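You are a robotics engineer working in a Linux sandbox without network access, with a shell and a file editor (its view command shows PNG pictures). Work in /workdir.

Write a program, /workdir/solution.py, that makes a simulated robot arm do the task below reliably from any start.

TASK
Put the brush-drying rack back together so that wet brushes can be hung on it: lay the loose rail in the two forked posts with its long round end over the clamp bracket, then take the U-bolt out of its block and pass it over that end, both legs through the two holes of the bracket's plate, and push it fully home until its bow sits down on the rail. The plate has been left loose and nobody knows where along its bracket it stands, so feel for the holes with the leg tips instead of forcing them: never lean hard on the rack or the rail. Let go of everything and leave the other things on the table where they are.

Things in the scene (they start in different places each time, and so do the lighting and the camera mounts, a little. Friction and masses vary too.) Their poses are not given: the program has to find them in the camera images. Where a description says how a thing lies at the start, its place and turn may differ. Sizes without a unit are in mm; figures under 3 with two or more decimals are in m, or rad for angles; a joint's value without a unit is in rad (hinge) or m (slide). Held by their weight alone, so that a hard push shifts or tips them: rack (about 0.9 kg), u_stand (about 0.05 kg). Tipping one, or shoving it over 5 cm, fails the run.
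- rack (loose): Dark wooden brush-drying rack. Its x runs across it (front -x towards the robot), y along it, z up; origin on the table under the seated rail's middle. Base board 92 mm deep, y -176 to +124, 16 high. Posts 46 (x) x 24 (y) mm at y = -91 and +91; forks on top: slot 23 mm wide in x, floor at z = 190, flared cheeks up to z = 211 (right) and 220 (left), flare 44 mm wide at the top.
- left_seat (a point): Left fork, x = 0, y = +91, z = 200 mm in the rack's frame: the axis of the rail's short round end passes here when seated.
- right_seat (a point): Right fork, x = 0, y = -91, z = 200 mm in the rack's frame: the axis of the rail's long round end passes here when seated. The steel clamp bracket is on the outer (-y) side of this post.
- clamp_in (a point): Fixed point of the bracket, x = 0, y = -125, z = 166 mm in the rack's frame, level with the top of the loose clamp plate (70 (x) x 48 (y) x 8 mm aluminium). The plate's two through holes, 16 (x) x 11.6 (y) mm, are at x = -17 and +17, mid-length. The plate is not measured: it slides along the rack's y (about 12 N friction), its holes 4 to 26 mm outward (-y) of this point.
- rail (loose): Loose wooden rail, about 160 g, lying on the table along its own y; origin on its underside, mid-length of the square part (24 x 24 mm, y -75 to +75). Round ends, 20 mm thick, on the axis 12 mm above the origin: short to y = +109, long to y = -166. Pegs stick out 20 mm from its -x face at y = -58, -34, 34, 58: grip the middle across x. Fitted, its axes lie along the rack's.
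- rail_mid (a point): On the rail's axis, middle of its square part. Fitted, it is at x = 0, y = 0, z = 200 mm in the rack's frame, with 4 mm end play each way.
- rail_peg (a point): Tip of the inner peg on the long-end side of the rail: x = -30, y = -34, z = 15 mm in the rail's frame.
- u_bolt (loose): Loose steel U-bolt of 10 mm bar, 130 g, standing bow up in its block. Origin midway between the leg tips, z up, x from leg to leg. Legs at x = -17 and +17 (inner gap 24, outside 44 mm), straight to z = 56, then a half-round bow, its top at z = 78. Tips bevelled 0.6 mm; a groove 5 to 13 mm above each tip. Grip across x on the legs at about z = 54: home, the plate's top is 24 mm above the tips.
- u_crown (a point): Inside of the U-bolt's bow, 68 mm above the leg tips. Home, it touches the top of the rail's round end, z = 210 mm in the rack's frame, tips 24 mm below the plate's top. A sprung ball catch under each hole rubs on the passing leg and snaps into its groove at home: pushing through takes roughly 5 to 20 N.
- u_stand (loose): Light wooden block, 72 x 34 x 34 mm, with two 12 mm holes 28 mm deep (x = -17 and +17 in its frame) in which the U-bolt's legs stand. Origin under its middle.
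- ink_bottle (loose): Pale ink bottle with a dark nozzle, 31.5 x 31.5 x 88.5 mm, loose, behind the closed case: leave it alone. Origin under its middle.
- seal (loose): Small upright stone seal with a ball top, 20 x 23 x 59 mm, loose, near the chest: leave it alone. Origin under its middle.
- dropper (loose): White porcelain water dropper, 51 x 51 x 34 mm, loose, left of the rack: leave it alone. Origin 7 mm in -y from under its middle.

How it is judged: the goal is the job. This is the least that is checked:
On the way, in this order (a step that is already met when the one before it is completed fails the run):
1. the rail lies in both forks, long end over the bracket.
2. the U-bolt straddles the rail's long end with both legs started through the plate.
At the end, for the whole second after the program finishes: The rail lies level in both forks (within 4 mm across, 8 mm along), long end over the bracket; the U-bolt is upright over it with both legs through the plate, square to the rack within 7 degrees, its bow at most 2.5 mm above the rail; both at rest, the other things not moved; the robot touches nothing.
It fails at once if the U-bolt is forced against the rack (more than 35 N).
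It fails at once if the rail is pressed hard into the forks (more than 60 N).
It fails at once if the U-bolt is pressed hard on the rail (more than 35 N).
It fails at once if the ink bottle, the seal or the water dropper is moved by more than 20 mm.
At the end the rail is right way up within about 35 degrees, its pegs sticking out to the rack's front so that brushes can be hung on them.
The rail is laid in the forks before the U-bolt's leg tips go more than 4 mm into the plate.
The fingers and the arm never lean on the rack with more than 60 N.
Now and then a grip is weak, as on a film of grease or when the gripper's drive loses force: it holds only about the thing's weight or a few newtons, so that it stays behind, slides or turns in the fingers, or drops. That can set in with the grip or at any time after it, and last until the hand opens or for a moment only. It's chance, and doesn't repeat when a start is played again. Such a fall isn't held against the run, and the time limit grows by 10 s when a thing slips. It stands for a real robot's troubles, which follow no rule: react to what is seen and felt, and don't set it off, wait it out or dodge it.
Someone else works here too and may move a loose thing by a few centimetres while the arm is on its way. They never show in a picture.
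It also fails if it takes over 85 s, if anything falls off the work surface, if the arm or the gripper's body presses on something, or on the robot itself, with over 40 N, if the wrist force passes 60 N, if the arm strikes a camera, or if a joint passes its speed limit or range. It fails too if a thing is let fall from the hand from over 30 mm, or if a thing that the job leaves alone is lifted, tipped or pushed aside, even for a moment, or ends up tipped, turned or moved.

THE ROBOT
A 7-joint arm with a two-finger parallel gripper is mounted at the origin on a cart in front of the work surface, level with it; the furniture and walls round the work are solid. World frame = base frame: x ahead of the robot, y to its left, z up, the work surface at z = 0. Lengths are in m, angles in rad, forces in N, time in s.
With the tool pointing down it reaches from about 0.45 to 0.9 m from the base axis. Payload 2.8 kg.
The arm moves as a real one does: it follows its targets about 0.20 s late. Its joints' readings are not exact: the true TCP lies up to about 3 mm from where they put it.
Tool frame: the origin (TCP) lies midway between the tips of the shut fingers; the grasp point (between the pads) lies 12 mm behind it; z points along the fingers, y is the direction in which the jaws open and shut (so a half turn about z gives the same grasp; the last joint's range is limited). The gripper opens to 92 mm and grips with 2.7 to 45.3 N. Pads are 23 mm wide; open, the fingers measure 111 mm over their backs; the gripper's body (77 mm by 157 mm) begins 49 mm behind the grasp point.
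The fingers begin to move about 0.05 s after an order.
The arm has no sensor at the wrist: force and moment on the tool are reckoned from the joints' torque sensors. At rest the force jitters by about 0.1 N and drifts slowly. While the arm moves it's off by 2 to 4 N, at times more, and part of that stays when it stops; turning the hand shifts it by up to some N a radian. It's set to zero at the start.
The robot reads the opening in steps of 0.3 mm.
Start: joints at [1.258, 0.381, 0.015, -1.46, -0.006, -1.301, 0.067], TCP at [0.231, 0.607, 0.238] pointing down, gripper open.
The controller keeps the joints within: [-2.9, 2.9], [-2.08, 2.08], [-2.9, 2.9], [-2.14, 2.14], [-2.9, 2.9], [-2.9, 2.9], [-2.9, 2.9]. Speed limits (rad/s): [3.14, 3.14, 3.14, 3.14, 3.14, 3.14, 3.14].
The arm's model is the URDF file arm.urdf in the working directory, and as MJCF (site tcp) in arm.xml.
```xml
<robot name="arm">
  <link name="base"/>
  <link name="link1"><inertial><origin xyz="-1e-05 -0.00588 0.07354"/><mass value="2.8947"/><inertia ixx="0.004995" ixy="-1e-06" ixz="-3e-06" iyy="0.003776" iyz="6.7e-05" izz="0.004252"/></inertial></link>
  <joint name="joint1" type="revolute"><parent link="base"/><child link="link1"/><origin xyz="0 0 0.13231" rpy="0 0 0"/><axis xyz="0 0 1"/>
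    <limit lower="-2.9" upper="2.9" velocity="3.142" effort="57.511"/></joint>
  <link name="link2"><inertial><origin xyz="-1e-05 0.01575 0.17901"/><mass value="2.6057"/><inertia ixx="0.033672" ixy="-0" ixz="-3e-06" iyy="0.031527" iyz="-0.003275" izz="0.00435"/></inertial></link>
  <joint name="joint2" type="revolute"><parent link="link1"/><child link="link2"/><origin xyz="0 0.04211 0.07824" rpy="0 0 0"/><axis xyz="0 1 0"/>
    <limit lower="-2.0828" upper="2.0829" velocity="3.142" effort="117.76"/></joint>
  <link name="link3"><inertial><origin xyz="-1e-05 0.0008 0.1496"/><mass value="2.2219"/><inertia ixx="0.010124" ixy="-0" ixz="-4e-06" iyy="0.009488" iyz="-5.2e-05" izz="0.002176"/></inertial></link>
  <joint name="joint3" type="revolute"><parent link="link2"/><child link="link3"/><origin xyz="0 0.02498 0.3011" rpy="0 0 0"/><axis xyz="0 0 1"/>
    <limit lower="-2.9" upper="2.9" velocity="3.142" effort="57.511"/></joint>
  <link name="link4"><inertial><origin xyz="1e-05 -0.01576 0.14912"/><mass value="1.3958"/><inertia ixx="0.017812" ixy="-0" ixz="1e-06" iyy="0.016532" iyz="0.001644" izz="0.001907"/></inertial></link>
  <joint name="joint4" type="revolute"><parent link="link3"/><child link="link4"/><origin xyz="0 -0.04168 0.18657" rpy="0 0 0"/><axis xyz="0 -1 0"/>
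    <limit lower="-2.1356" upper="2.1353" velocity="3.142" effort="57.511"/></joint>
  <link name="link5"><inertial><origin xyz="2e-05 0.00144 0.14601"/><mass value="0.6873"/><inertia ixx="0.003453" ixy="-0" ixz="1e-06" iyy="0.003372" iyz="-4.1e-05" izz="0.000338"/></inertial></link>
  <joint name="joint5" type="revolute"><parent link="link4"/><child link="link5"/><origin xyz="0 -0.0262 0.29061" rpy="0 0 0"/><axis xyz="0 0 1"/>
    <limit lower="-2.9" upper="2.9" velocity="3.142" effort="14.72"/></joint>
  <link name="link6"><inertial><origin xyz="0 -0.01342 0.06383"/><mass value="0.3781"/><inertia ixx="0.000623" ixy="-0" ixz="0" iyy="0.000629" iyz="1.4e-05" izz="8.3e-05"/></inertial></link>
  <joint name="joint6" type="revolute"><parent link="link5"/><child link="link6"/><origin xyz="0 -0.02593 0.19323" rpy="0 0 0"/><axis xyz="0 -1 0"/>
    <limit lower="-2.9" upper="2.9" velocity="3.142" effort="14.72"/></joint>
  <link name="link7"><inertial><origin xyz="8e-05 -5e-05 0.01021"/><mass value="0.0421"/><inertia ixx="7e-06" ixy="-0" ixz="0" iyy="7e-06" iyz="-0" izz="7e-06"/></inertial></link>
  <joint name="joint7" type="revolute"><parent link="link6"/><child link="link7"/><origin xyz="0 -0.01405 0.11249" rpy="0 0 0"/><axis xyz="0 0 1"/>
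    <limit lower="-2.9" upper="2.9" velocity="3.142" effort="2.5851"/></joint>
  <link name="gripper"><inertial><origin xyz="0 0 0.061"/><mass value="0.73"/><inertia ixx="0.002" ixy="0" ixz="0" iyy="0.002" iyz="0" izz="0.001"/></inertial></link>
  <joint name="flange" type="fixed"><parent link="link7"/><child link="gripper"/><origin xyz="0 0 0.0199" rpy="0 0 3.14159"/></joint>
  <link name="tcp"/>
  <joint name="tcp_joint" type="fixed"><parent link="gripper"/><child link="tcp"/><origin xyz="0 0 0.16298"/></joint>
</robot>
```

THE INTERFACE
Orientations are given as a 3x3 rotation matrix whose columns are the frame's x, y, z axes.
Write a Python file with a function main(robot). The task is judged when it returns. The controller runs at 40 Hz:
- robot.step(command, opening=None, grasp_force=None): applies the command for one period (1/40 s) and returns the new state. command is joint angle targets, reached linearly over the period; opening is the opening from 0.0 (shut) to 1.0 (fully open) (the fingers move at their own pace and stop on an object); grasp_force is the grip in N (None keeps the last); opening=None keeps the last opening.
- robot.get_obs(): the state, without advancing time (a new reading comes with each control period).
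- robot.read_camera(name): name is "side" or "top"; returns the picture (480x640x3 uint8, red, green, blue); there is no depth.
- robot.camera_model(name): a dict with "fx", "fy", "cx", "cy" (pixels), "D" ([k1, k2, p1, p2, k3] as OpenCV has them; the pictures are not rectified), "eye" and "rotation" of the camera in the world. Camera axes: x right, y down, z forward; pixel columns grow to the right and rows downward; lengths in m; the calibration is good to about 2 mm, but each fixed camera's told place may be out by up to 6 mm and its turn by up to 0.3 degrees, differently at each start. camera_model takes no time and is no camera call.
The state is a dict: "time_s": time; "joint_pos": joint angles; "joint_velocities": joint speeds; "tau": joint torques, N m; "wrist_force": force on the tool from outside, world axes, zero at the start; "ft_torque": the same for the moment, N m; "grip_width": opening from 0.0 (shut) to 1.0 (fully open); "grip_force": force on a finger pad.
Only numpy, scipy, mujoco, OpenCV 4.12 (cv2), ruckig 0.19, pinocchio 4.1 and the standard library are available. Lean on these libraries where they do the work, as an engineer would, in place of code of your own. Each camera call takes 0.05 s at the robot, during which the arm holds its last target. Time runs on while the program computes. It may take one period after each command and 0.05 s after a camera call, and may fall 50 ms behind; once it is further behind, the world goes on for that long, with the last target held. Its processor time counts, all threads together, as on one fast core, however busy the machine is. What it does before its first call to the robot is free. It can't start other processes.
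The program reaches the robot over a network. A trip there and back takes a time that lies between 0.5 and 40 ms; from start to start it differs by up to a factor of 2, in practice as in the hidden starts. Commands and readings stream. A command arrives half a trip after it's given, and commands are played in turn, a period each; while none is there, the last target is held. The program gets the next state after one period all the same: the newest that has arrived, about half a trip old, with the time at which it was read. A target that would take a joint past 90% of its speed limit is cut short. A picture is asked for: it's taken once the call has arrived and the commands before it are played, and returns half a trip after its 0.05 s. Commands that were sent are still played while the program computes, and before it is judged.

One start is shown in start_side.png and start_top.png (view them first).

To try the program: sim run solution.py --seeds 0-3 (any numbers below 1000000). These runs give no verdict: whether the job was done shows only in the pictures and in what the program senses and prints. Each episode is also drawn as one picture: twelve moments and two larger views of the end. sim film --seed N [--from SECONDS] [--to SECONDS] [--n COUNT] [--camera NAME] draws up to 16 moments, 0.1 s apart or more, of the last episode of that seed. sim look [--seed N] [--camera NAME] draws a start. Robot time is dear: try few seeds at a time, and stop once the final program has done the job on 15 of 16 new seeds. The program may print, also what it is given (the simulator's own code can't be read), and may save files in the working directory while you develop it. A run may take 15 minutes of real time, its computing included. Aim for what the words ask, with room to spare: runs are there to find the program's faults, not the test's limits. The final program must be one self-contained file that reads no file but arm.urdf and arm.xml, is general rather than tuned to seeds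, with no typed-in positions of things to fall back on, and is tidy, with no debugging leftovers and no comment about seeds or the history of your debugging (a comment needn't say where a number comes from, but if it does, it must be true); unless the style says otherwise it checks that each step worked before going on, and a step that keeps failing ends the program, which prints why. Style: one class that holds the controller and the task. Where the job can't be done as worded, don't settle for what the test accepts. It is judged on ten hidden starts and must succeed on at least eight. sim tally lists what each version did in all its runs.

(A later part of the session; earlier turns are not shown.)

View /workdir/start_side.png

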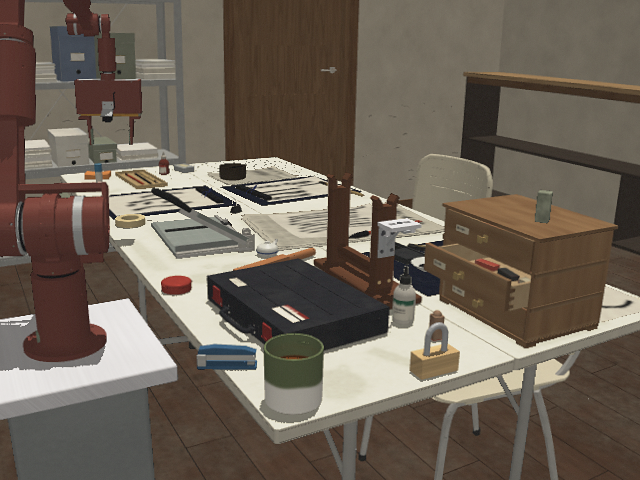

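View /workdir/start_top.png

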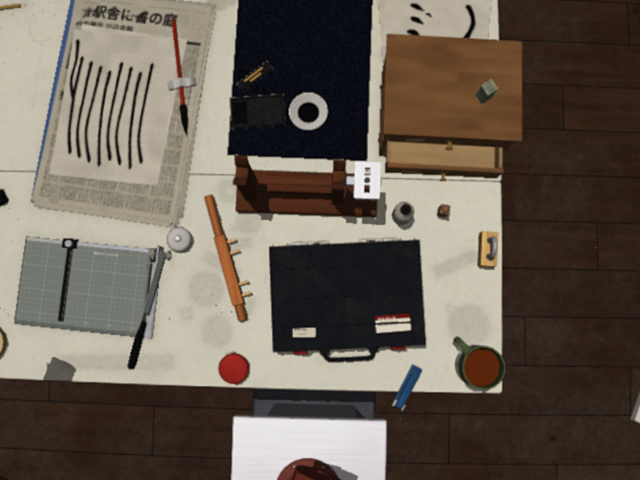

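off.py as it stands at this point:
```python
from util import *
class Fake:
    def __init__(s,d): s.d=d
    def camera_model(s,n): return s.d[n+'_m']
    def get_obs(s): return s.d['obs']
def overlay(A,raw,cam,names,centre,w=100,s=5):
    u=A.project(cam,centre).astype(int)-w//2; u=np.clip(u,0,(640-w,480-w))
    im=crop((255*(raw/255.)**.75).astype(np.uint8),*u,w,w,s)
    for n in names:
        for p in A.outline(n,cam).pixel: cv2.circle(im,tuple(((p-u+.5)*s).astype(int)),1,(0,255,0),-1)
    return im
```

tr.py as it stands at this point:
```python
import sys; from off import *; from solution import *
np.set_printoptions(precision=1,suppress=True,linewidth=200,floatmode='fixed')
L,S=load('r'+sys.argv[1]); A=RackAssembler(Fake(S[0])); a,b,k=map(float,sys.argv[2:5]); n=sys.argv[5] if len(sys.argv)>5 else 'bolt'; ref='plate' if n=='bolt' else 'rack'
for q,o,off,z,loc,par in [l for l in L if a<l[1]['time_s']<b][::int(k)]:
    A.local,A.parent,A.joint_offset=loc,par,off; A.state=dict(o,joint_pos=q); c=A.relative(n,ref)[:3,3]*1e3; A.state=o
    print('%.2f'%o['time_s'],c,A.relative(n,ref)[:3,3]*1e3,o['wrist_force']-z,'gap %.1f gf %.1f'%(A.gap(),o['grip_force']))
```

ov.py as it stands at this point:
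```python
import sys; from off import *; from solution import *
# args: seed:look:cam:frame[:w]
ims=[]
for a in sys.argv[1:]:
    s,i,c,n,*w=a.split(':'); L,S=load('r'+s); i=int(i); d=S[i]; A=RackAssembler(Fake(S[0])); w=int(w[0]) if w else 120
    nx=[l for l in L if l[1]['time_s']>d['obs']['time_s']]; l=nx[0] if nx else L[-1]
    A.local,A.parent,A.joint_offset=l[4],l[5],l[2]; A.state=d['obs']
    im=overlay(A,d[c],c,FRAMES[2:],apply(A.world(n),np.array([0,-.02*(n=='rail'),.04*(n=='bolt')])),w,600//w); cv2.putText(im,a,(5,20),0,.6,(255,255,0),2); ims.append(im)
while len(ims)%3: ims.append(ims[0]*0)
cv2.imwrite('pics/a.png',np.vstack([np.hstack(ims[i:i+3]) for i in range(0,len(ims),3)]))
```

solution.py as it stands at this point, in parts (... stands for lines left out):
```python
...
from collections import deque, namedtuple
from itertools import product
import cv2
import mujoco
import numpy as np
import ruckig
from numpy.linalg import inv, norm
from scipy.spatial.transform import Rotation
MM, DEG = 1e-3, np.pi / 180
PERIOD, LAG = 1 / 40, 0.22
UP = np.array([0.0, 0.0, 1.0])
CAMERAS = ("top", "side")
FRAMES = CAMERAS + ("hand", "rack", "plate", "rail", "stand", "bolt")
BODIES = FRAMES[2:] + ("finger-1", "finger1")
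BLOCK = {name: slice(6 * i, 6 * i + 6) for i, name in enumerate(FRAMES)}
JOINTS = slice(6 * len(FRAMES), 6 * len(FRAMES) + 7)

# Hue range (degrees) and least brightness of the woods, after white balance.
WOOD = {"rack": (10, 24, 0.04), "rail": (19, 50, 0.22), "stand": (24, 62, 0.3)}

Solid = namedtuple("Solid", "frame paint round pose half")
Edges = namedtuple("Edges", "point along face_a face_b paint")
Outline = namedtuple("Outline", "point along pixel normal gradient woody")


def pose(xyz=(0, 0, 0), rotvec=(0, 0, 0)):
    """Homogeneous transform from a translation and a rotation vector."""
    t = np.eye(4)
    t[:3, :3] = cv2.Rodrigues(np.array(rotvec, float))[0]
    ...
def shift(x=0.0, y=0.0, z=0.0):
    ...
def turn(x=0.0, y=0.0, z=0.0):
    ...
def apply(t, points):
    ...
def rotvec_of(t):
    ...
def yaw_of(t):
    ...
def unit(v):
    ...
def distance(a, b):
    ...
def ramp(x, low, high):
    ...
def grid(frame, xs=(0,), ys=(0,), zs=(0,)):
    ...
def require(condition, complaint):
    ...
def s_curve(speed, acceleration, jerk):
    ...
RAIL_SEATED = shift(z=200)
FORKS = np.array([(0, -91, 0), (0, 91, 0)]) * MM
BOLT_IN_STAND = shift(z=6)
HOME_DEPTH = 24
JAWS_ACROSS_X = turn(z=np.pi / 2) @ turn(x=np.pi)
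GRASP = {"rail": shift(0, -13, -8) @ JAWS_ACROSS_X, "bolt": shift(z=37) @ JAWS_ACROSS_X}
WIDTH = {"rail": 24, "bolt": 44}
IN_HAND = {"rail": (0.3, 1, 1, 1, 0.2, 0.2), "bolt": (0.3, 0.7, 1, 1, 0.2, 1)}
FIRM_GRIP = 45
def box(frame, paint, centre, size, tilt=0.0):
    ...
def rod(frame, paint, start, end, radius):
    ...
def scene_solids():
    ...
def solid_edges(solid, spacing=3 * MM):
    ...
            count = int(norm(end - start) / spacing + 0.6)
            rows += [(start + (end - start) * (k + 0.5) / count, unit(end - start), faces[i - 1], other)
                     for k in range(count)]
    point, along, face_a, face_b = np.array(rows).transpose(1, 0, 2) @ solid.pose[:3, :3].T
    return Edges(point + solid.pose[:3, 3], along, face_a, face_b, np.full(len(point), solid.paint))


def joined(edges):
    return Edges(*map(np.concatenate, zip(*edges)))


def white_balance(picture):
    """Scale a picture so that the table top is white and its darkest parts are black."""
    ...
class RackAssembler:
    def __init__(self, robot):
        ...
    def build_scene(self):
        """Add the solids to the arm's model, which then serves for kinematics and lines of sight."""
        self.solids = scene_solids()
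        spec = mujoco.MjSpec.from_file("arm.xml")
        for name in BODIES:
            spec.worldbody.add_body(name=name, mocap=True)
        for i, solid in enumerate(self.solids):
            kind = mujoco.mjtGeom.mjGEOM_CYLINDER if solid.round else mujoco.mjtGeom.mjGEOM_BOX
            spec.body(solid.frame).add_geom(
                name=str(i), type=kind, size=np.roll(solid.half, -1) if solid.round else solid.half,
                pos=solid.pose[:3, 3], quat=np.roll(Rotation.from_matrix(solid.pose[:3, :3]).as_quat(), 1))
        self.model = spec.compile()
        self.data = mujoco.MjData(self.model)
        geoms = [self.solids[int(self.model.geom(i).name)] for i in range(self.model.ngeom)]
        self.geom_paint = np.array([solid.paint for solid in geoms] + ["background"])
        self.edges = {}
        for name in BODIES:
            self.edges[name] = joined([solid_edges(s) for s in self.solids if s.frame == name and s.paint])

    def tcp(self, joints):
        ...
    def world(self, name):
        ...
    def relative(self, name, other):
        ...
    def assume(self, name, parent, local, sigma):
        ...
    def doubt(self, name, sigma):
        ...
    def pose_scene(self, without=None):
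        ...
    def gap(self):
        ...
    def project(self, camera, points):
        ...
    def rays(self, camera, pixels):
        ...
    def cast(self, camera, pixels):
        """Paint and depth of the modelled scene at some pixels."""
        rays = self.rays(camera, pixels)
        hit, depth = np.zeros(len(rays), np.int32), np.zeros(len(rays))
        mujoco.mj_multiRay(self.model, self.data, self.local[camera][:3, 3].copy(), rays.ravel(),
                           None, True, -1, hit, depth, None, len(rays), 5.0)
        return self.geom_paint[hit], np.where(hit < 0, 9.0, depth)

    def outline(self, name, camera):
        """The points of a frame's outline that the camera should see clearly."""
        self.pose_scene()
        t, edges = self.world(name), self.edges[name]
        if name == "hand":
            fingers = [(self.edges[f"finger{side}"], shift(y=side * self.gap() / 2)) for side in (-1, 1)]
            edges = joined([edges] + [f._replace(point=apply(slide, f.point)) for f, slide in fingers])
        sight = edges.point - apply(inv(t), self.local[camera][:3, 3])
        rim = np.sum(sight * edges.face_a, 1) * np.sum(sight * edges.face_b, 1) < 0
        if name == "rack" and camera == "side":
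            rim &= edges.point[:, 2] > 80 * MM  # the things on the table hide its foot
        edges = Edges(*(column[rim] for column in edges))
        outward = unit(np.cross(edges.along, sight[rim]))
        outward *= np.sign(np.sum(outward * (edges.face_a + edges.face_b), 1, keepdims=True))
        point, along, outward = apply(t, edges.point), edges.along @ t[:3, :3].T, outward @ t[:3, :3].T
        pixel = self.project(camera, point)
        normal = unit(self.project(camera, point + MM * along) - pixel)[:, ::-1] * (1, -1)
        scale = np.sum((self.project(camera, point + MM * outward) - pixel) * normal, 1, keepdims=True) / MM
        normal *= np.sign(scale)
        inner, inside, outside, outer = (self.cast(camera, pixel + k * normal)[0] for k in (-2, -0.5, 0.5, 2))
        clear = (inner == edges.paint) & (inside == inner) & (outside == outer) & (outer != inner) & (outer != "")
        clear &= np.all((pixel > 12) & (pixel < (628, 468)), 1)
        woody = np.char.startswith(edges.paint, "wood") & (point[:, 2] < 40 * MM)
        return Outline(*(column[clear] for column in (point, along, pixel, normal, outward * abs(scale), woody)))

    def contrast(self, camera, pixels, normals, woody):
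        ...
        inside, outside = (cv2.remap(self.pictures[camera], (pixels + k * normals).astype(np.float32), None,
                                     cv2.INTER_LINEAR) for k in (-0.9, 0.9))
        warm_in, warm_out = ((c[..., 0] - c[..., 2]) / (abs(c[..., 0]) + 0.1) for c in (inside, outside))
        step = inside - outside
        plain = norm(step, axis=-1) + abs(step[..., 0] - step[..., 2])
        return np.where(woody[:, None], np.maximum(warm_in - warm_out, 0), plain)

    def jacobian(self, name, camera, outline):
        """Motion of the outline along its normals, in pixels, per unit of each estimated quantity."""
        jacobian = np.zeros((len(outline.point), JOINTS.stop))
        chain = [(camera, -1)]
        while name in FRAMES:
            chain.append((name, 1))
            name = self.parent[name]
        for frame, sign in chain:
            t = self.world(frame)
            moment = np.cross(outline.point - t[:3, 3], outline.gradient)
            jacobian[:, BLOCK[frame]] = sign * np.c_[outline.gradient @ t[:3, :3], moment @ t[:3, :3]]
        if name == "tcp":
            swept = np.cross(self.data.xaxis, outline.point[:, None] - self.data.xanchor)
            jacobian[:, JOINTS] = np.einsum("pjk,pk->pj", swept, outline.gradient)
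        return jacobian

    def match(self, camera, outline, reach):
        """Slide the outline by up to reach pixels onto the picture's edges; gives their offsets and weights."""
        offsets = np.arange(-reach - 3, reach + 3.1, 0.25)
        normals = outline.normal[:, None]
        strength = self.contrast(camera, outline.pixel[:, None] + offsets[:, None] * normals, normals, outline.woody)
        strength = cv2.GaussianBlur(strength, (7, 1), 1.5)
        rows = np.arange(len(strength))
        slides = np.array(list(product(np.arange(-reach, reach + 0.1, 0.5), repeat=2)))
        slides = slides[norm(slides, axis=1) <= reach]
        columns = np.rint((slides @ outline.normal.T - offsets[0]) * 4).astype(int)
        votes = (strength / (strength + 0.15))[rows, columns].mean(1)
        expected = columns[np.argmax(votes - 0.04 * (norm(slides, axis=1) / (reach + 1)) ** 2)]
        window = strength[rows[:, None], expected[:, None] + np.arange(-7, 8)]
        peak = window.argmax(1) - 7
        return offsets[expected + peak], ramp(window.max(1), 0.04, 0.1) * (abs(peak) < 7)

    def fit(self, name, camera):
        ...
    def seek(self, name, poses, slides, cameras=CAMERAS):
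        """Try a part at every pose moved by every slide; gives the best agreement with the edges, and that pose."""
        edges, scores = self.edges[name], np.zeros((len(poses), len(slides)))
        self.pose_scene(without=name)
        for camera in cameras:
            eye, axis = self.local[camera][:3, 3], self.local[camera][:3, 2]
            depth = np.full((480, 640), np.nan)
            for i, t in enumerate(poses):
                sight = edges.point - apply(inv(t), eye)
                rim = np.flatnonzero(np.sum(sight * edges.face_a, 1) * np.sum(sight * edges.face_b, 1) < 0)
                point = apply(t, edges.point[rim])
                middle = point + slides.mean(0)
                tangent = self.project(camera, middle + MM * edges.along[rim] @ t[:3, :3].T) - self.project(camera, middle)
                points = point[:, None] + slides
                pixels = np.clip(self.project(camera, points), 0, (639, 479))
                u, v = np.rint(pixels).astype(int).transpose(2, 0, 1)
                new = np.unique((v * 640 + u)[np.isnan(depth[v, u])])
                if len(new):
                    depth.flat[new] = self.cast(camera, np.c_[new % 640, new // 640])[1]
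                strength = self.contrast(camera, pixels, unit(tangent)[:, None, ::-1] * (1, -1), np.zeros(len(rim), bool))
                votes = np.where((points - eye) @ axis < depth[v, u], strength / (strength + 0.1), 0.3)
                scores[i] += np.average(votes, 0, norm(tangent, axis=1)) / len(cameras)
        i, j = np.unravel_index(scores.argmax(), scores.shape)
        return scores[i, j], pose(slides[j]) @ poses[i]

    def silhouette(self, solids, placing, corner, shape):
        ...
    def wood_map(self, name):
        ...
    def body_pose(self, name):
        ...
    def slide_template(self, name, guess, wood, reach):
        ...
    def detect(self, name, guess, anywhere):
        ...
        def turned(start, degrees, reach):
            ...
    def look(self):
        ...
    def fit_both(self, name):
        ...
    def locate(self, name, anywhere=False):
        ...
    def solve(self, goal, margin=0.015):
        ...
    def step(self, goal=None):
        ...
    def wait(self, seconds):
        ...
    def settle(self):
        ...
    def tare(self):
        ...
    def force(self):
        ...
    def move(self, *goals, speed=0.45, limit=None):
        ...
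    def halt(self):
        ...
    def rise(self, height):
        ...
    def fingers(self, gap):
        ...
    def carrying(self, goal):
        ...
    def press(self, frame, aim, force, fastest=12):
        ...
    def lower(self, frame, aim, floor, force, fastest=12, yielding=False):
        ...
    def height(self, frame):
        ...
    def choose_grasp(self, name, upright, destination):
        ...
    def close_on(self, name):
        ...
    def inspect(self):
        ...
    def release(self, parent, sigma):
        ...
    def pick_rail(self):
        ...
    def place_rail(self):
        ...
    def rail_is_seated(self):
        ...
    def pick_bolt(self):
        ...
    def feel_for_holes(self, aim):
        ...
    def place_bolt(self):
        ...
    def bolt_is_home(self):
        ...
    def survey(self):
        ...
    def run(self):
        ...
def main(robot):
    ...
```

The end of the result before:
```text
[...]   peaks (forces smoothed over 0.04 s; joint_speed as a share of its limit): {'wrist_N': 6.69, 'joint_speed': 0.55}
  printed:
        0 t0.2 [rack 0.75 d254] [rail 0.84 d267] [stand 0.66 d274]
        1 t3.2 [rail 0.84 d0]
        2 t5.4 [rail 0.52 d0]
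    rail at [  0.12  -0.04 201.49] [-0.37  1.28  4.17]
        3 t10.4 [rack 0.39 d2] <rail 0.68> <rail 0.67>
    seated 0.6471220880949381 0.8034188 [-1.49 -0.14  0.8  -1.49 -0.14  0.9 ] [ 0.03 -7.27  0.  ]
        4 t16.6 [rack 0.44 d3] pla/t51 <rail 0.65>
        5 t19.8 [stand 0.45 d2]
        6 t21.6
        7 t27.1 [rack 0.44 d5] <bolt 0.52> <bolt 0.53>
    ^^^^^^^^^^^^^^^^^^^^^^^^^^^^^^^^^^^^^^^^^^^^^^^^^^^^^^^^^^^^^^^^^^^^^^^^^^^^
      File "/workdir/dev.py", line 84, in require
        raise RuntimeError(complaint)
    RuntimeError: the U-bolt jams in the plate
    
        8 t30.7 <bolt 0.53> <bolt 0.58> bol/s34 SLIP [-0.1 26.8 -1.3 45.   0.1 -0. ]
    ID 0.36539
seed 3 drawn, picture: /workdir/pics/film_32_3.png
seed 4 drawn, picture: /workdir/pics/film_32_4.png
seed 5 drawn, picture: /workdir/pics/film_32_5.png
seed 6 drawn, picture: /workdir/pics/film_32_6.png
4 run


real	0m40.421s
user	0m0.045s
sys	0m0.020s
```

```bash
cd /workdir; cat > t3.py <<'E'
from off import *; from solution import *
rows=[]
for s,ids in ((0,(5,6,7)),(4,(7,9,10)),(5,(7,8,9)),(6,(7,8,9)),(2,(6,7,8))):
    L,S=load(f'r{s}'); A=RackAssembler(Fake(S[0])); r=[]; bg=white_balance(S[0]['side'])
    for i in ids:
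        d=S[i]; A.local,A.parent,A.state=d['local'],d['parent'],d['obs']; u=A.project('side',A.world('plate')[:3,3]+(0,0,.06)).astype(int)-(35,50)
        f=white_balance(d['side']); r.append(crop(d['side'],*u,70,100,3))
        for m in (128+600*(f[...,2]-(f[...,1]+f[...,0])/2)/(f[...,1]+.1),norm(f-bg,axis=-1)*1500):
            r.append(crop(np.repeat(np.clip(m,0,255).astype(np.uint8)[...,None],3,2),*u,70,100,3))
    rows.append(np.hstack(r))
cv2.imwrite('pics/a.png',np.vstack(rows))
E
python t3.py
```

View /workdir/pics/a.png

```text
Traceback (most recent call last):
  File "/workdir/t3.py", line 6, in <module>
    d=S[i]; A.local,A.parent,A.state=d['local'],d['parent'],d['obs']; u=A.project('side',A.world('plate')[:3,3]+(0,0,.06)).astype(int)-(35,50)
      ~^^^
IndexError: list index out of range
```

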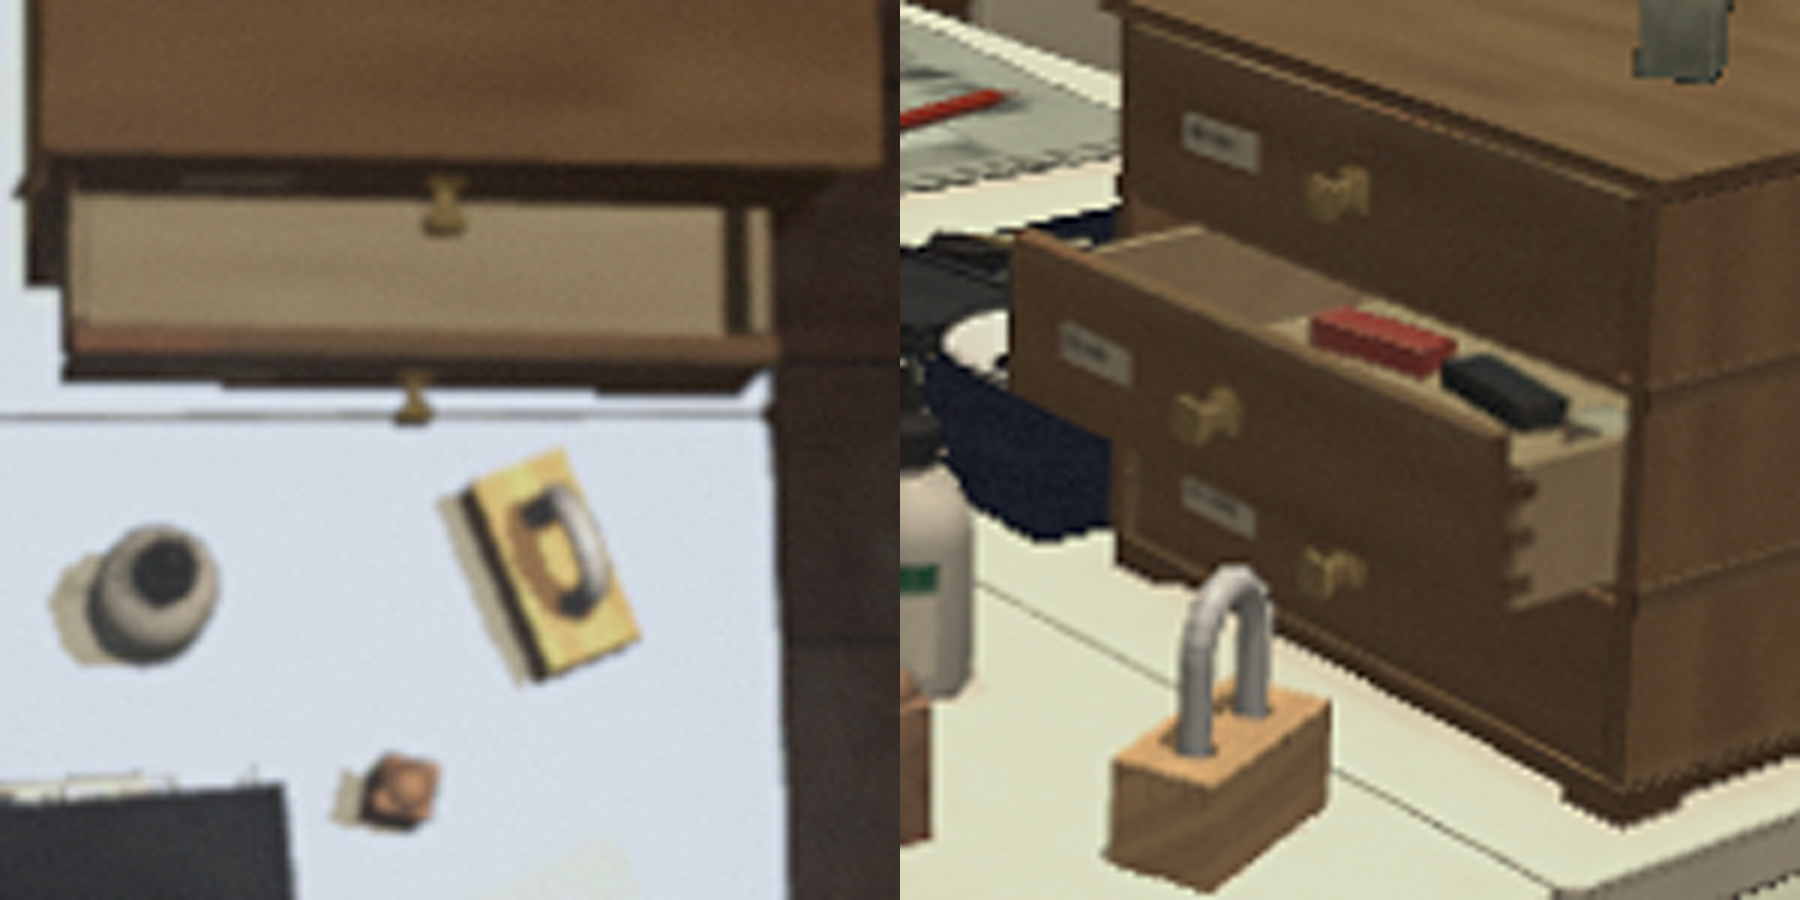

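```bash
cd /workdir; sed -i 's/(6,(7,8,9))/(6,(7,8,8))/' t3.py; python t3.py
```

View /workdir/pics/a.png

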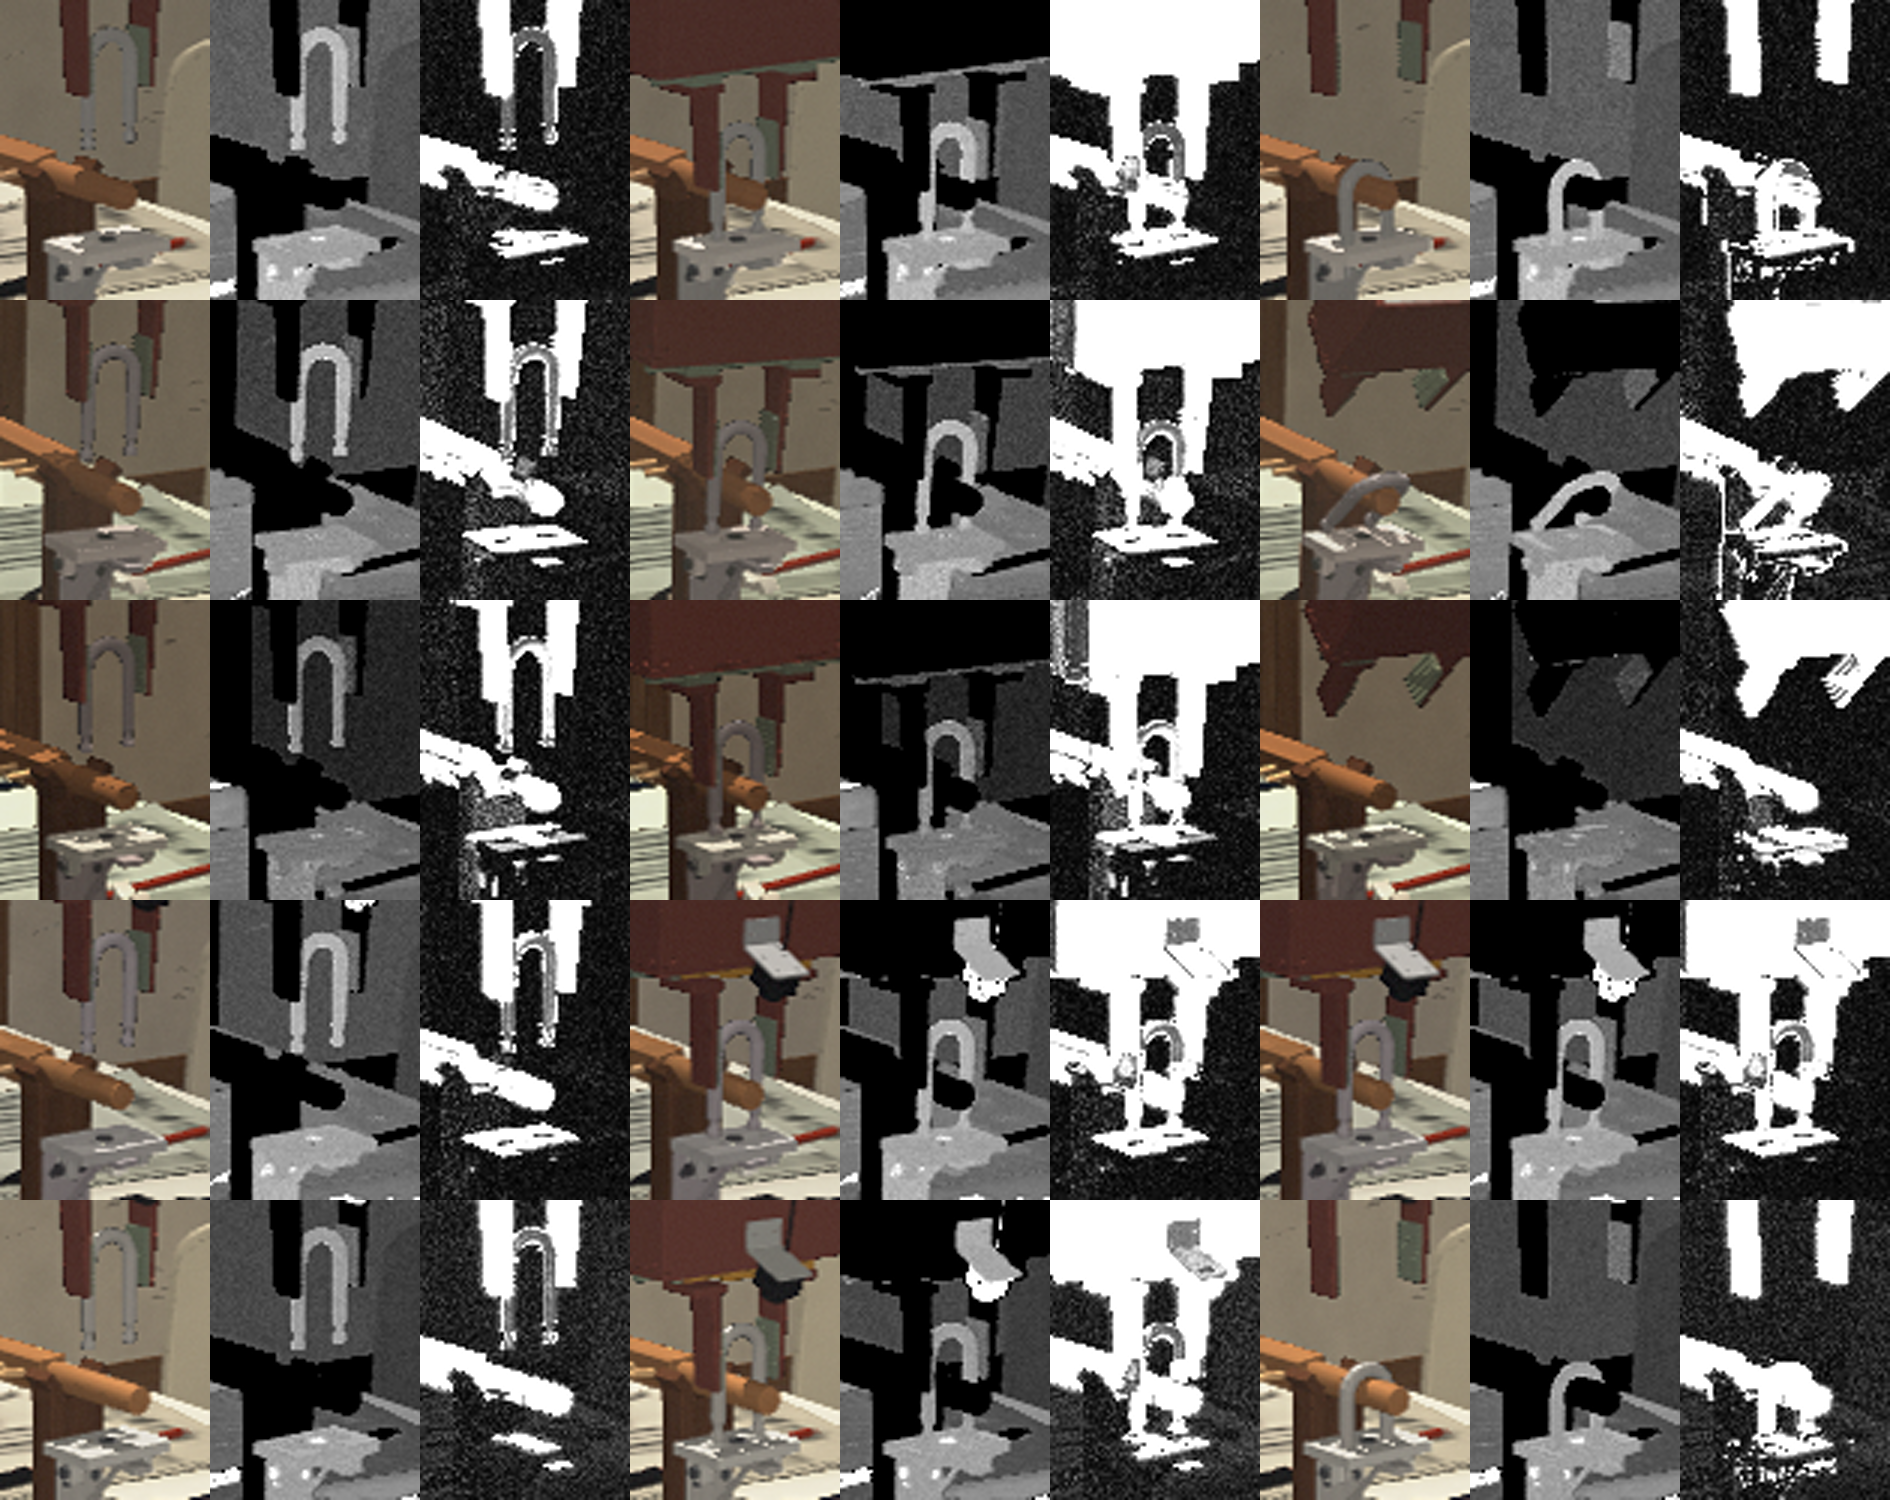

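```bash
cd /workdir; python - <<'E'
s=open('p1.py').read()
a=s.index('    def outline('); b=s.index('    def jacobian')
s=s[:a]+'''    def rim(self, edges, t, camera):
        """The edges that bound solids at a pose as a camera sees them, hidden or not."""
        sight = edges.point - apply(inv(t), self.local[camera][:3, 3])
        grazing = np.sum(sight * edges.face_a, 1) * np.sum(sight * edges.face_b, 1) < 0
        edges = rows_of(edges, grazing)
        outward = unit(np.cross(edges.along, sight[grazing]))
        outward *= np.sign(np.sum(outward * (edges.face_a + edges.face_b), 1, keepdims=True))
        point, along, outward = apply(t, edges.point), edges.along @ t[:3, :3].T, outward @ t[:3, :3].T
        pixel = self.project(camera, point)
        normal = unit(self.project(camera, point + MM * along) - pixel)[:, ::-1] * (1, -1)
        scale = np.sum((self.project(camera, point + MM * outward) - pixel) * normal, 1, keepdims=True) / MM
        warm = np.char.startswith(edges.paint, "wood") & (point[:, 2] < 40 * MM)
        cool = (edges.paint == "steel") & (point[:, 2] > 110 * MM)
        return Outline(point, pixel, normal * np.sign(scale), outward * abs(scale), edges.paint, 1 * warm - cool)

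    def outline(self, name, camera):
        """The points of a frame's outline that the camera should see clearly."""
        self.pose_scene()
        edges = self.edges[name]
        if name == "hand":
            fingers = [(self.edges[f"finger{side}"], shift(y=side * self.gap() / 2)) for side in (-1, 1)]
            edges = joined([edges] + [f._replace(point=apply(slide, f.point)) for f, slide in fingers])
        if name == "rack" and camera == "side":
            edges = rows_of(edges, edges.point[:, 2] > 80 * MM)  # the things on the table hide its foot
        rim = self.rim(edges, self.world(name), camera)
        inner, inside, outside, outer = (self.cast(camera, rim.pixel + k * rim.normal)[0] for k in (-2, -0.5, 0.5, 2))
        clear = (inner == rim.paint) & (inside == inner) & (outside == outer) & (outer != inner) & (outer != "")
        return rows_of(rim, clear & np.all((rim.pixel > 12) & (rim.pixel < (628, 468)), 1))

    def contrast(self, camera, outline, pixels):
        """Edge strength of an outline at (points x trials) pixels.

        Light wood on the table and steel held up are told by their tint, which shadows lack.
        """
        inside, outside = (cv2.remap(self.pictures[camera], (pixels + k * outline.normal[:, None]).astype(np.float32),
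                                     None, cv2.INTER_LINEAR) for k in (-0.9, 0.9))
        step, tint = inside - outside, outline.tint[:, None]
        warm_in, warm_out = ((c[..., 0] - c[..., 2]) / (abs(c[..., 0]) + 0.1) for c in (inside, outside))
        return np.select([tint > 0, tint < 0],
                         [np.maximum(warm_in - warm_out, 0), np.maximum(warm_out - warm_in, 0) * ramp(warm_in, 0.3, 0.1)],
                         norm(step, axis=-1) + abs(step[..., 0] - step[..., 2]))

'''+s[b:]
s=s.replace('"point along pixel normal gradient woody"','"point pixel normal gradient paint tint"')
s=s.replace('''        normals = outline.normal[:, None]
        strength = self.contrast(camera, outline.pixel[:, None] + offsets[:, None] * normals, normals, outline.woody)
''','''        strength = self.contrast(camera, outline, outline.pixel[:, None] + offsets[:, None] * outline.normal[:, None])
''')
a=s.index('                sight = edges.point - apply(inv(t), eye)'); b=s.index('                pixels = np.clip(self.project(camera, points)')
s=s[:a]+'''                rim = self.rim(edges, t, camera)
                points = rim.point[:, None] + slides
'''+s[b:]
s=s.replace('self.contrast(camera, pixels, unit(tangent)[:, None, ::-1] * (1, -1), np.zeros(len(rim), bool))','self.contrast(camera, rim, pixels)').replace('np.average(votes, 0, norm(tangent, axis=1))','votes.mean(0)')
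s=s.replace('''def joined''','''def rows_of(table, chosen):
    return type(table)(*(column[chosen] for column in table))


def joined''')
open('p1.py','w').write(s)
E
cat p1.py p2.py > solution.py; cat solution.py wrap.py > dev.py
cat > t4.py <<'E'
from off import *; from dev import *
for s,ids in ((0,(5,6)),(1,(5,6)),(3,(7,8)),(4,(7,9)),(5,(7,8)),(6,(7,8)),(2,(6,7))):
    L,S=load(f'r{s}'); A=Dev(Fake(S[0])); A.held='bolt'
    for i in ids:
      for pert in (np.eye(4),shift(z=-4),shift(z=47)@turn(x=.08)@shift(z=-47)):
        d=S[i]; A.local,A.parent,A.state,A.joint_offset,A.covariance=dict(d['local']),d['parent'],d['obs'],d['off'],d['cov'].copy(); A.pictures={c:white_balance(d[c]) for c in CAMERAS}
        b=S[ids[0]]['local']['bolt']; A.local['bolt']=b@pert; A.fit_both('hand'); A.inspect(); print(s,i,fmt(inv(b)@A.local['bolt']),end=''); A.flush()
for s in (0,1,2):
    L,S=load(f'r{s}'); A=Dev(Fake(S[0])); d=S[-1]; A.local,A.parent,A.state,A.joint_offset,A.covariance=dict(d['local']),d['parent'],d['obs'],d['off'],d['cov'].copy(); A.pictures={c:white_balance(d[c]) for c in CAMERAS}; A.look=lambda:A.locate('rack'); A.bolt_is_home(); A.flush()
E
OMP_NUM_THREADS=1 python t4.py
```

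```text
0 5 [-0.   0.2  0.8  0.1  0.  -0.1]    <bolt 0.38> <bolt 0.37>
0 5 [-0.   0.1  0.8  0.1 -0.   0. ]    <bolt 0.30> <bolt 0.38> SLIP [-0.   0.1  4.8  0.1 -0.   0. ]
0 5 [ 0.2  2.5  0.8  2.7 -0.1 -0. ]    <bolt 0.36> <bolt 0.38>
0 6 [-0.   0.3 -0.  -0.1  0.   0. ]    <bolt 0.34> <bolt 0.34>
0 6 [-0.1  1.6  0.1  1.2 -0.   0.1]    <bolt 0.31> <bolt 0.34> SLIP [-0.1  1.5  4.1  1.2 -0.   0.1]
0 6 [ 0.   3.9  0.2  3.9 -0.   0.1]    <bolt 0.33> <bolt 0.34>
1 5 [-0.  -0.3 -1.4  0.3 -0.  -0.4]    <bolt 0.39> <bolt 0.39>
1 5 [ 0.1 -0.1 -2.   0.3  0.  -0.5]    <bolt 0.39> <bolt 0.39>
1 5 [-0.  -0.1 -1.5  0.9 -0.  -0.5]    <bolt 0.36> <bolt 0.39> SLIP [-0.  -3.9 -1.4 -3.7 -0.  -0.4]
1 6 [-0.  -0.  -0.5  0.2 -0.   0.1]    <bolt 0.35> <bolt 0.35>
1 6 [ 0.  -0.1 -3.1  0.   0.  -0.1]    <bolt 0.35> <bolt 0.35>
1 6 [ 0.   3.1 -0.1  4.1 -0.   0.2]    <bolt 0.34> <bolt 0.35>
3 7 [-0.2  0.6  0.2 -0.  -0.  -0.1]    <bolt 0.37> <bolt 0.37>
3 7 [-0.   1.7  0.2  0.4  0.  -0.1]    <bolt 0.29> <bolt 0.36> SLIP [-0.   1.7  4.2  0.4  0.  -0.1]
3 7 [ 0.   3.7  0.3  3.5 -0.1 -0.2]    <bolt 0.36> <bolt 0.36>
3 8 [-0.1  0.2 -0.1  0.1  0.  -0.3]    <bolt 0.34> <bolt 0.34>
3 8 [-0.   1.5 -0.3  0.7  0.  -0.2]    <bolt 0.30> <bolt 0.34> SLIP [-0.   1.5  3.7  0.7  0.  -0.3]
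3 8 [-0.   3.9  0.1  4.2 -0.   0. ]    <bolt 0.33> <bolt 0.34>
4 7 [ 0.   1.2 -4.5  1.3 -0.  -0.1]    <bolt 0.31> <bolt 0.39> SLIP [ 0.   1.2 -4.5  1.3 -0.  -0.1]
4 7 [-0.   0.1 -4.4  0.3 -0.  -0.1]    <bolt 0.39> <bolt 0.39>
4 7 [-0.   0.2 -4.5  0.3 -0.  -0.1]    <bolt 0.31> <bolt 0.39> SLIP [-0.  -3.9 -4.4 -4.3 -0.  -0.1]
4 9 [-0.   0.  -4.8  0.2 -0.  -0.2]    <bolt 0.30> <bolt 0.36> SLIP [-0.   0.  -4.9  0.2 -0.  -0.2]
4 9 [-0.  -0.1 -4.3  0.2 -0.  -0. ]    <bolt 0.36> <bolt 0.36>
4 9 [-0.   0.1 -4.8  0.2 -0.  -0.2]    <bolt 0.30> <bolt 0.36> SLIP [-0.  -4.  -4.7 -4.3 -0.  -0.2]
5 7 [-0.1  0.4  0.8  0.1 -0.  -0.5]    <bolt 0.36> <bolt 0.36>
5 7 [-0.1  0.4  0.9  0.1 -0.  -0.5]    <bolt 0.25> <bolt 0.36> SLIP [-0.1  0.4  4.9  0.1 -0.  -0.5]
5 7 [ 0.1  3.5  1.   3.3 -0.  -0.3]    <bolt 0.34> <bolt 0.36>
5 8 [-0.   0.1  0.3 -0.1  0.  -0.2]    <bolt 0.32> <bolt 0.32>
5 8 [-0.1  0.2  0.5 -0.1 -0.  -0.2]    <bolt 0.26> <bolt 0.32> SLIP [-0.1  0.2  4.6 -0.1 -0.  -0.2]
5 8 [ 0.1  3.7  0.5  3.8 -0.   0.2]    <bolt 0.32> <bolt 0.32>
6 7 [ 0.1 -0.1  0.7  0.5  0.  -0. ]    <bolt 0.36> <bolt 0.35>
6 7 [ 0.  -0.1  0.8  0.6 -0.  -0. ]    <bolt 0.28> <bolt 0.35> SLIP [ 0.  -0.1  4.8  0.6 -0.  -0. ]
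6 7 [ 0.3  2.7  0.8  3.4 -0.   0. ]    <bolt 0.35> <bolt 0.35>
6 8 [ 0.  -0.   0.1  0.2  0.  -0.1]    <bolt 0.31> <bolt 0.31>
6 8 [ 0.   1.1  0.4  1.6  0.  -0.1]    <bolt 0.27> <bolt 0.31> SLIP [ 0.   1.1  4.4  1.7  0.  -0.1]
6 8 [0.1 3.6 0.4 4.1 0.  0.1]    <bolt 0.31> <bolt 0.31>
2 6 [ 0.   0.1  0.6  0.2  0.  -0.6]    <bolt 0.35> <bolt 0.34>
2 6 [-0.   0.1  0.6  0.2  0.  -0.6]    <bolt 0.28> <bolt 0.35> SLIP [-0.   0.1  4.6  0.2  0.  -0.6]
2 6 [ 0.2  2.4  0.7  2.9 -0.  -0.4]    <bolt 0.32> <bolt 0.34>
2 7 [-0.   0.1 -0.1  0.  -0.  -0.2]    <bolt 0.33> <bolt 0.32>
2 7 [ 0.1  0.1 -2.3 -0.4  0.1 -0.4]    <bolt 0.30> <bolt 0.32>
2 7 [ 0.1  3.3  0.1  3.7 -0.   0.1]    <bolt 0.31> <bolt 0.32>
home 0.4046366810798645 0.9367516 [ -1.59   0.04 -22.63] [-1.6  -0.13 -0.14]
    [rack 0.54 d3] pla/s59 <bolt 0.40>
home 0.44050684571266174 0.8903329 [ -1.59   0.02 -23.  ] [-1.3  -0.23 -0.55]
    [rack 0.58 d4] <bolt 0.44>
home 0.405832439661026 0.90654206 [ -2.1   -0.   -22.24] [ 1.39 -0.26 -0.24]
    [rack 0.43 d3] pla/s58 <bolt 0.41>
```

```bash
cd /workdir; python - <<'E'
s=open('p1.py').read()
s=s.replace('''            self.edges[name] = joined([solid_edges(s) for s in self.solids if s.frame == name and s.paint])''','''            solids = [s for s in self.solids if s.frame == name and s.paint]
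            self.edges[name] = joined([outer_edges(solid, solids) for solid in solids])''')
s=s.replace('''def rows_of''','''def outer_edges(solid, solids):
    """A solid's edges, less the seams where it runs on into another of the same paint."""
    edges = solid_edges(solid)
    beyond = edges.point + (edges.face_b - 0.8 * edges.face_a) * 1.5 * MM
    for other in solids:
        if other is not solid and other.paint == solid.paint:
            x, y, z = abs(apply(inv(other.pose), beyond) / other.half).T
            free = np.maximum(np.hypot(x, y) if other.round else np.maximum(x, y), z) > 1
            edges, beyond = rows_of(edges, free), beyond[free]
    return edges


def rows_of''')
open('p1.py','w').write(s)
E
cat p1.py p2.py > solution.py; cat solution.py wrap.py > dev.py; OMP_NUM_THREADS=1 python t4.py | awk 'NR%3==1 || NR>42 || NR<13'; python tr.py 4 22.5 28 4
```

```text
0 5 [-0.   0.2  0.8  0.1  0.  -0.1]    <bolt 0.57> <bolt 0.56>
0 5 [ 0.1  1.1  0.8  1.1 -0.  -0.1]    <bolt 0.45> <bolt 0.56> SLIP [ 0.1  1.1  4.8  1.1 -0.  -0.1]
0 5 [-0.   0.2  1.1  0.2 -0.  -0.1]    <bolt 0.53> <bolt 0.56> SLIP [-0.  -3.5  1.2 -4.4 -0.  -0.1]
0 6 [-0.   0.4 -0.  -0.1 -0.   0. ]    <bolt 0.49> <bolt 0.49>
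0 6 [-0.1  1.6  0.2  1.2 -0.   0. ]    <bolt 0.43> <bolt 0.49> SLIP [-0.1  1.5  4.2  1.3 -0.   0. ]
0 6 [-0.   3.9  0.2  4.  -0.   0.1]    <bolt 0.48> <bolt 0.49>
1 5 [-0.  -0.2 -1.3  0.4  0.  -0.4]    <bolt 0.56> <bolt 0.56>
1 5 [ 0.1 -0.1 -2.   0.3  0.  -0.5]    <bolt 0.56> <bolt 0.56>
1 5 [-0.  -0.1 -1.5  1.  -0.  -0.4]    <bolt 0.53> <bolt 0.56> SLIP [-0.  -3.9 -1.4 -3.6 -0.  -0.4]
1 6 [-0.  -0.  -0.4  0.2 -0.   0.1]    <bolt 0.46> <bolt 0.47>
1 6 [ 0.  -0.1 -3.5  0.1  0.  -0.1]    <bolt 0.46> <bolt 0.47>
1 6 [ 0.   3.1 -0.1  4.2 -0.   0.2]    <bolt 0.45> <bolt 0.47>
3 7 [-0.2  0.6  0.3 -0.  -0.  -0. ]    <bolt 0.55> <bolt 0.55>
3 8 [-0.1  0.2 -0.1  0.1 -0.  -0.3]    <bolt 0.48> <bolt 0.48>
4 7 [ 0.   1.2 -4.5  1.3 -0.  -0.2]    <bolt 0.50> <bolt 0.59> SLIP [ 0.   1.2 -4.5  1.3 -0.  -0.2]
4 9 [-0.   0.  -4.8  0.1 -0.  -0.1]    <bolt 0.45> <bolt 0.53> SLIP [-0.   0.1 -4.8  0.1 -0.  -0.1]
5 7 [-0.1  0.4  1.   0.1 -0.  -0.6]    <bolt 0.52> <bolt 0.52>
5 8 [-0.   0.1  0.2 -0.1  0.  -0.2]    <bolt 0.44> <bolt 0.44>
6 7 [ 0.1 -0.1  0.7  0.5  0.  -0.1]    <bolt 0.55> <bolt 0.54>
6 8 [ 0.  -0.   0.1  0.1  0.  -0.1]    <bolt 0.40> <bolt 0.41> bol/s59
2 6 [ 0.   0.1  0.6  0.2  0.  -0.6]    <bolt 0.53> <bolt 0.52>
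2 7 [-0.   0.1 -0.   0.1  0.  -0.2]    <bolt 0.44> <bolt 0.43>
home 0.4906974136829376 0.85729134 [ -2.1   -0.06 -22.71] [-1.31 -0.15 -0.17]
    [rack 0.54 d3] pla/s59 <bolt 0.49>
home 0.49076613783836365 0.8815629 [ -1.29   0.   -23.49] [-1.98 -0.29 -0.53]
    [rack 0.58 d4] <bolt 0.49>
home 0.4867388904094696 0.87096775 [ -2.12  -0.   -22.34] [ 1.44 -0.28 -0.17]
    [rack 0.43 d3] pla/s57 <bolt 0.49>
22.52 [ -72.8 -335.1 -160.0] [ -72.8 -335.1 -160.0] [ 0.5 -0.6 -0.4] gap 62.1 gf 0.0
22.62 [ -72.8 -335.1 -160.0] [ -72.8 -335.1 -160.0] [ 0.8 -0.7 -1.2] gap 62.1 gf 0.0
22.73 [ -72.8 -335.1 -160.0] [ -72.8 -335.1 -160.0] [ 1.3 -0.4 -0.8] gap 62.1 gf 0.0
22.82 [ -72.8 -335.1 -160.0] [ -72.8 -335.1 -160.0] [ 1.8 -0.1 -0.8] gap 62.1 gf 0.0
22.93 [ -72.8 -335.1 -160.0] [ -72.8 -335.1 -160.0] [ 1.6 -0.8 -1.0] gap 62.1 gf 0.0
23.02 [ -72.8 -335.1 -160.0] [ -72.8 -335.1 -160.0] [ 1.3 -0.3  0.2] gap 62.1 gf 0.0
23.12 [ -72.8 -335.1 -160.0] [ -72.8 -335.1 -160.0] [ 0.1  0.1 -0.4] gap 62.1 gf 0.0
23.23 [ -72.8 -335.1 -160.0] [ -72.8 -335.1 -160.0] [ 1.0 -0.7  0.5] gap 62.1 gf 0.0
23.32 [ -72.8 -335.1 -160.0] [ -72.8 -335.1 -160.0] [-0.0 -0.8 -0.3] gap 62.1 gf 0.0
23.43 [ -72.8 -335.1 -160.0] [ -72.8 -335.1 -160.0] [ 0.5 -0.9 -0.2] gap 62.1 gf 0.0
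23.52 [ -72.8 -335.1 -160.0] [ -72.8 -335.1 -160.0] [ 1.3 -0.7 -0.6] gap 62.1 gf 0.0
23.62 [ -72.8 -335.1 -160.0] [ -72.8 -335.1 -160.0] [ 1.1 -0.7 -0.8] gap 62.1 gf 0.0
23.73 [ -72.8 -335.1 -160.0] [ -72.8 -335.1 -160.0] [ 0.7 -0.9 -0.8] gap 62.1 gf 0.0
23.82 [ -72.8 -335.1 -160.0] [ -72.8 -335.1 -160.0] [ 0.8 -0.9 -0.7] gap 49.7 gf 0.0
23.93 [ -72.8 -335.1 -160.0] [ -72.8 -335.1 -160.0] [ 0.7 -0.4 -0.7] gap 43.3 gf 45.0
24.02 [ -72.8 -335.1 -159.4] [ -72.8 -335.2 -160.0] [ 0.7 -0.3 -0.5] gap 43.3 gf 45.0
24.12 [ -72.8 -335.1 -153.3] [ -72.8 -335.2 -160.0] [ 0.6 -0.4 -0.5] gap 43.3 gf 45.0
24.23 [ -72.8 -335.1 -145.3] [ -73.4 -334.8 -159.9] [ 1.2 -0.8 -1.6] gap 43.3 gf 45.0
24.32 [ -72.8 -335.1 -137.3] [ -75.6 -333.9 -157.2] [ 0.4  0.1 -3.4] gap 43.3 gf 45.0
24.43 [ -72.8 -335.1 -129.3] [ -75.3 -334.1 -149.9] [ 1.2 -0.8 -2.3] gap 43.3 gf 45.0
24.52 [ -72.8 -335.1 -122.0] [ -74.2 -334.7 -141.0] [ 0.7 -0.4 -2.5] gap 43.3 gf 45.0
24.62 [ -72.8 -335.1 -120.1] [ -73.6 -335.1 -132.4] [ 1.7  0.3 -2.8] gap 43.3 gf 45.0
24.73 [ -72.8 -335.1 -119.4] [ -73.0 -335.3 -125.6] [ 0.6 -0.2 -2.3] gap 43.3 gf 45.0
24.82 [ -72.8 -335.1 -111.2] [ -72.9 -335.2 -122.2] [ 1.1 -0.5 -3.1] gap 43.3 gf 45.0
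24.93 [ -72.8 -335.1  -88.8] [ -73.3 -334.9 -119.0] [ 0.7 -0.3 -3.8] gap 43.3 gf 45.0
25.02 [ -72.8 -335.1  -55.9] [ -73.7 -334.8 -109.7] [ 1.4 -0.3 -3.6] gap 43.3 gf 45.0
25.12 [ -72.8 -335.1  -20.9] [ -73.3 -335.0  -89.9] [ 0.9 -0.2 -3.5] gap 43.3 gf 45.0
25.23 [ -72.8 -335.1   13.8] [ -72.6 -335.4  -61.7] [ 0.5 -0.3 -3.1] gap 43.3 gf 45.0
25.32 [ -72.8 -335.1   42.9] [ -72.0 -335.6  -29.4] [ 1.0 -1.1 -2.8] gap 43.3 gf 45.0
25.43 [ -72.2 -332.2   58.5] [ -71.6 -335.9    3.4] [ 0.5 -1.1 -2.5] gap 43.6 gf 13.2
25.52 [ -69.1 -318.0   62.0] [ -71.6 -335.8   31.3] [ 1.0 -0.9 -1.9] gap 43.6 gf 9.4
25.62 [ -63.1 -290.3   62.0] [ -71.8 -332.4   48.8] [ 1.2 -1.3 -2.0] gap 43.0 gf 45.0
25.73 [ -55.7 -256.5   62.0] [ -70.9 -320.7   57.3] [ 0.1 -2.4 -2.1] gap 43.0 gf 45.0
25.82 [ -48.3 -222.3   62.0] [ -64.0 -297.7   62.3] [ 1.1 -1.9 -1.8] gap 43.0 gf 45.0
25.93 [ -40.9 -188.1   62.0] [ -56.1 -267.3   63.8] [ 0.5 -1.0 -2.6] gap 43.0 gf 45.0
26.02 [ -33.4 -153.9   62.0] [ -47.8 -232.0   64.2] [ 1.5 -0.6 -2.1] gap 43.0 gf 45.0
26.12 [ -26.0 -119.7   62.0] [ -40.0 -197.5   64.5] [ 0.9 -1.0 -2.9] gap 43.0 gf 45.0
26.23 [-18.6 -85.4  62.0] [ -32.7 -164.0   64.6] [ 0.8 -1.6 -2.0] gap 43.0 gf 45.0
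26.32 [-11.2 -51.4  62.0] [ -25.9 -129.9   64.6] [-0.5 -1.6 -2.4] gap 43.0 gf 45.0
26.43 [ -4.7 -21.7  62.0] [-20.5 -95.4  64.6] [ 1.3 -0.9 -2.4] gap 43.0 gf 45.0
26.52 [-1.0 -4.6 62.0] [-14.0 -61.8  64.7] [ 1.5 -1.5 -2.0] gap 43.0 gf 45.0
26.62 [-0.0 -0.1 62.0] [ -6.7 -33.5  64.8] [ 1.8 -0.2 -1.8] gap 43.0 gf 45.0
26.73 [-0.0 -0.0 62.0] [ -3.3 -14.3  64.7] [ 2.0 -0.2 -1.9] gap 43.0 gf 45.0
26.82 [-0.0 -0.0 62.0] [-1.6 -5.1 64.5] [ 1.5  0.2 -2.8] gap 43.0 gf 45.0
26.93 [-0.0 -0.0 62.0] [-0.8 -1.7 63.7] [ 1.5 -0.4 -2.5] gap 43.0 gf 45.0
27.02 [-0.0 -0.0 62.0] [-0.4 -0.6 63.0] [ 0.8 -0.7 -2.3] gap 43.0 gf 45.0
27.12 [-0.0 -0.0 62.0] [-0.2 -0.4 62.5] [ 1.3 -0.4 -1.8] gap 43.0 gf 45.0
27.23 [-0.0 -0.0 62.0] [-0.1 -0.4 62.2] [ 1.7 -0.5 -1.1] gap 43.0 gf 45.0
```

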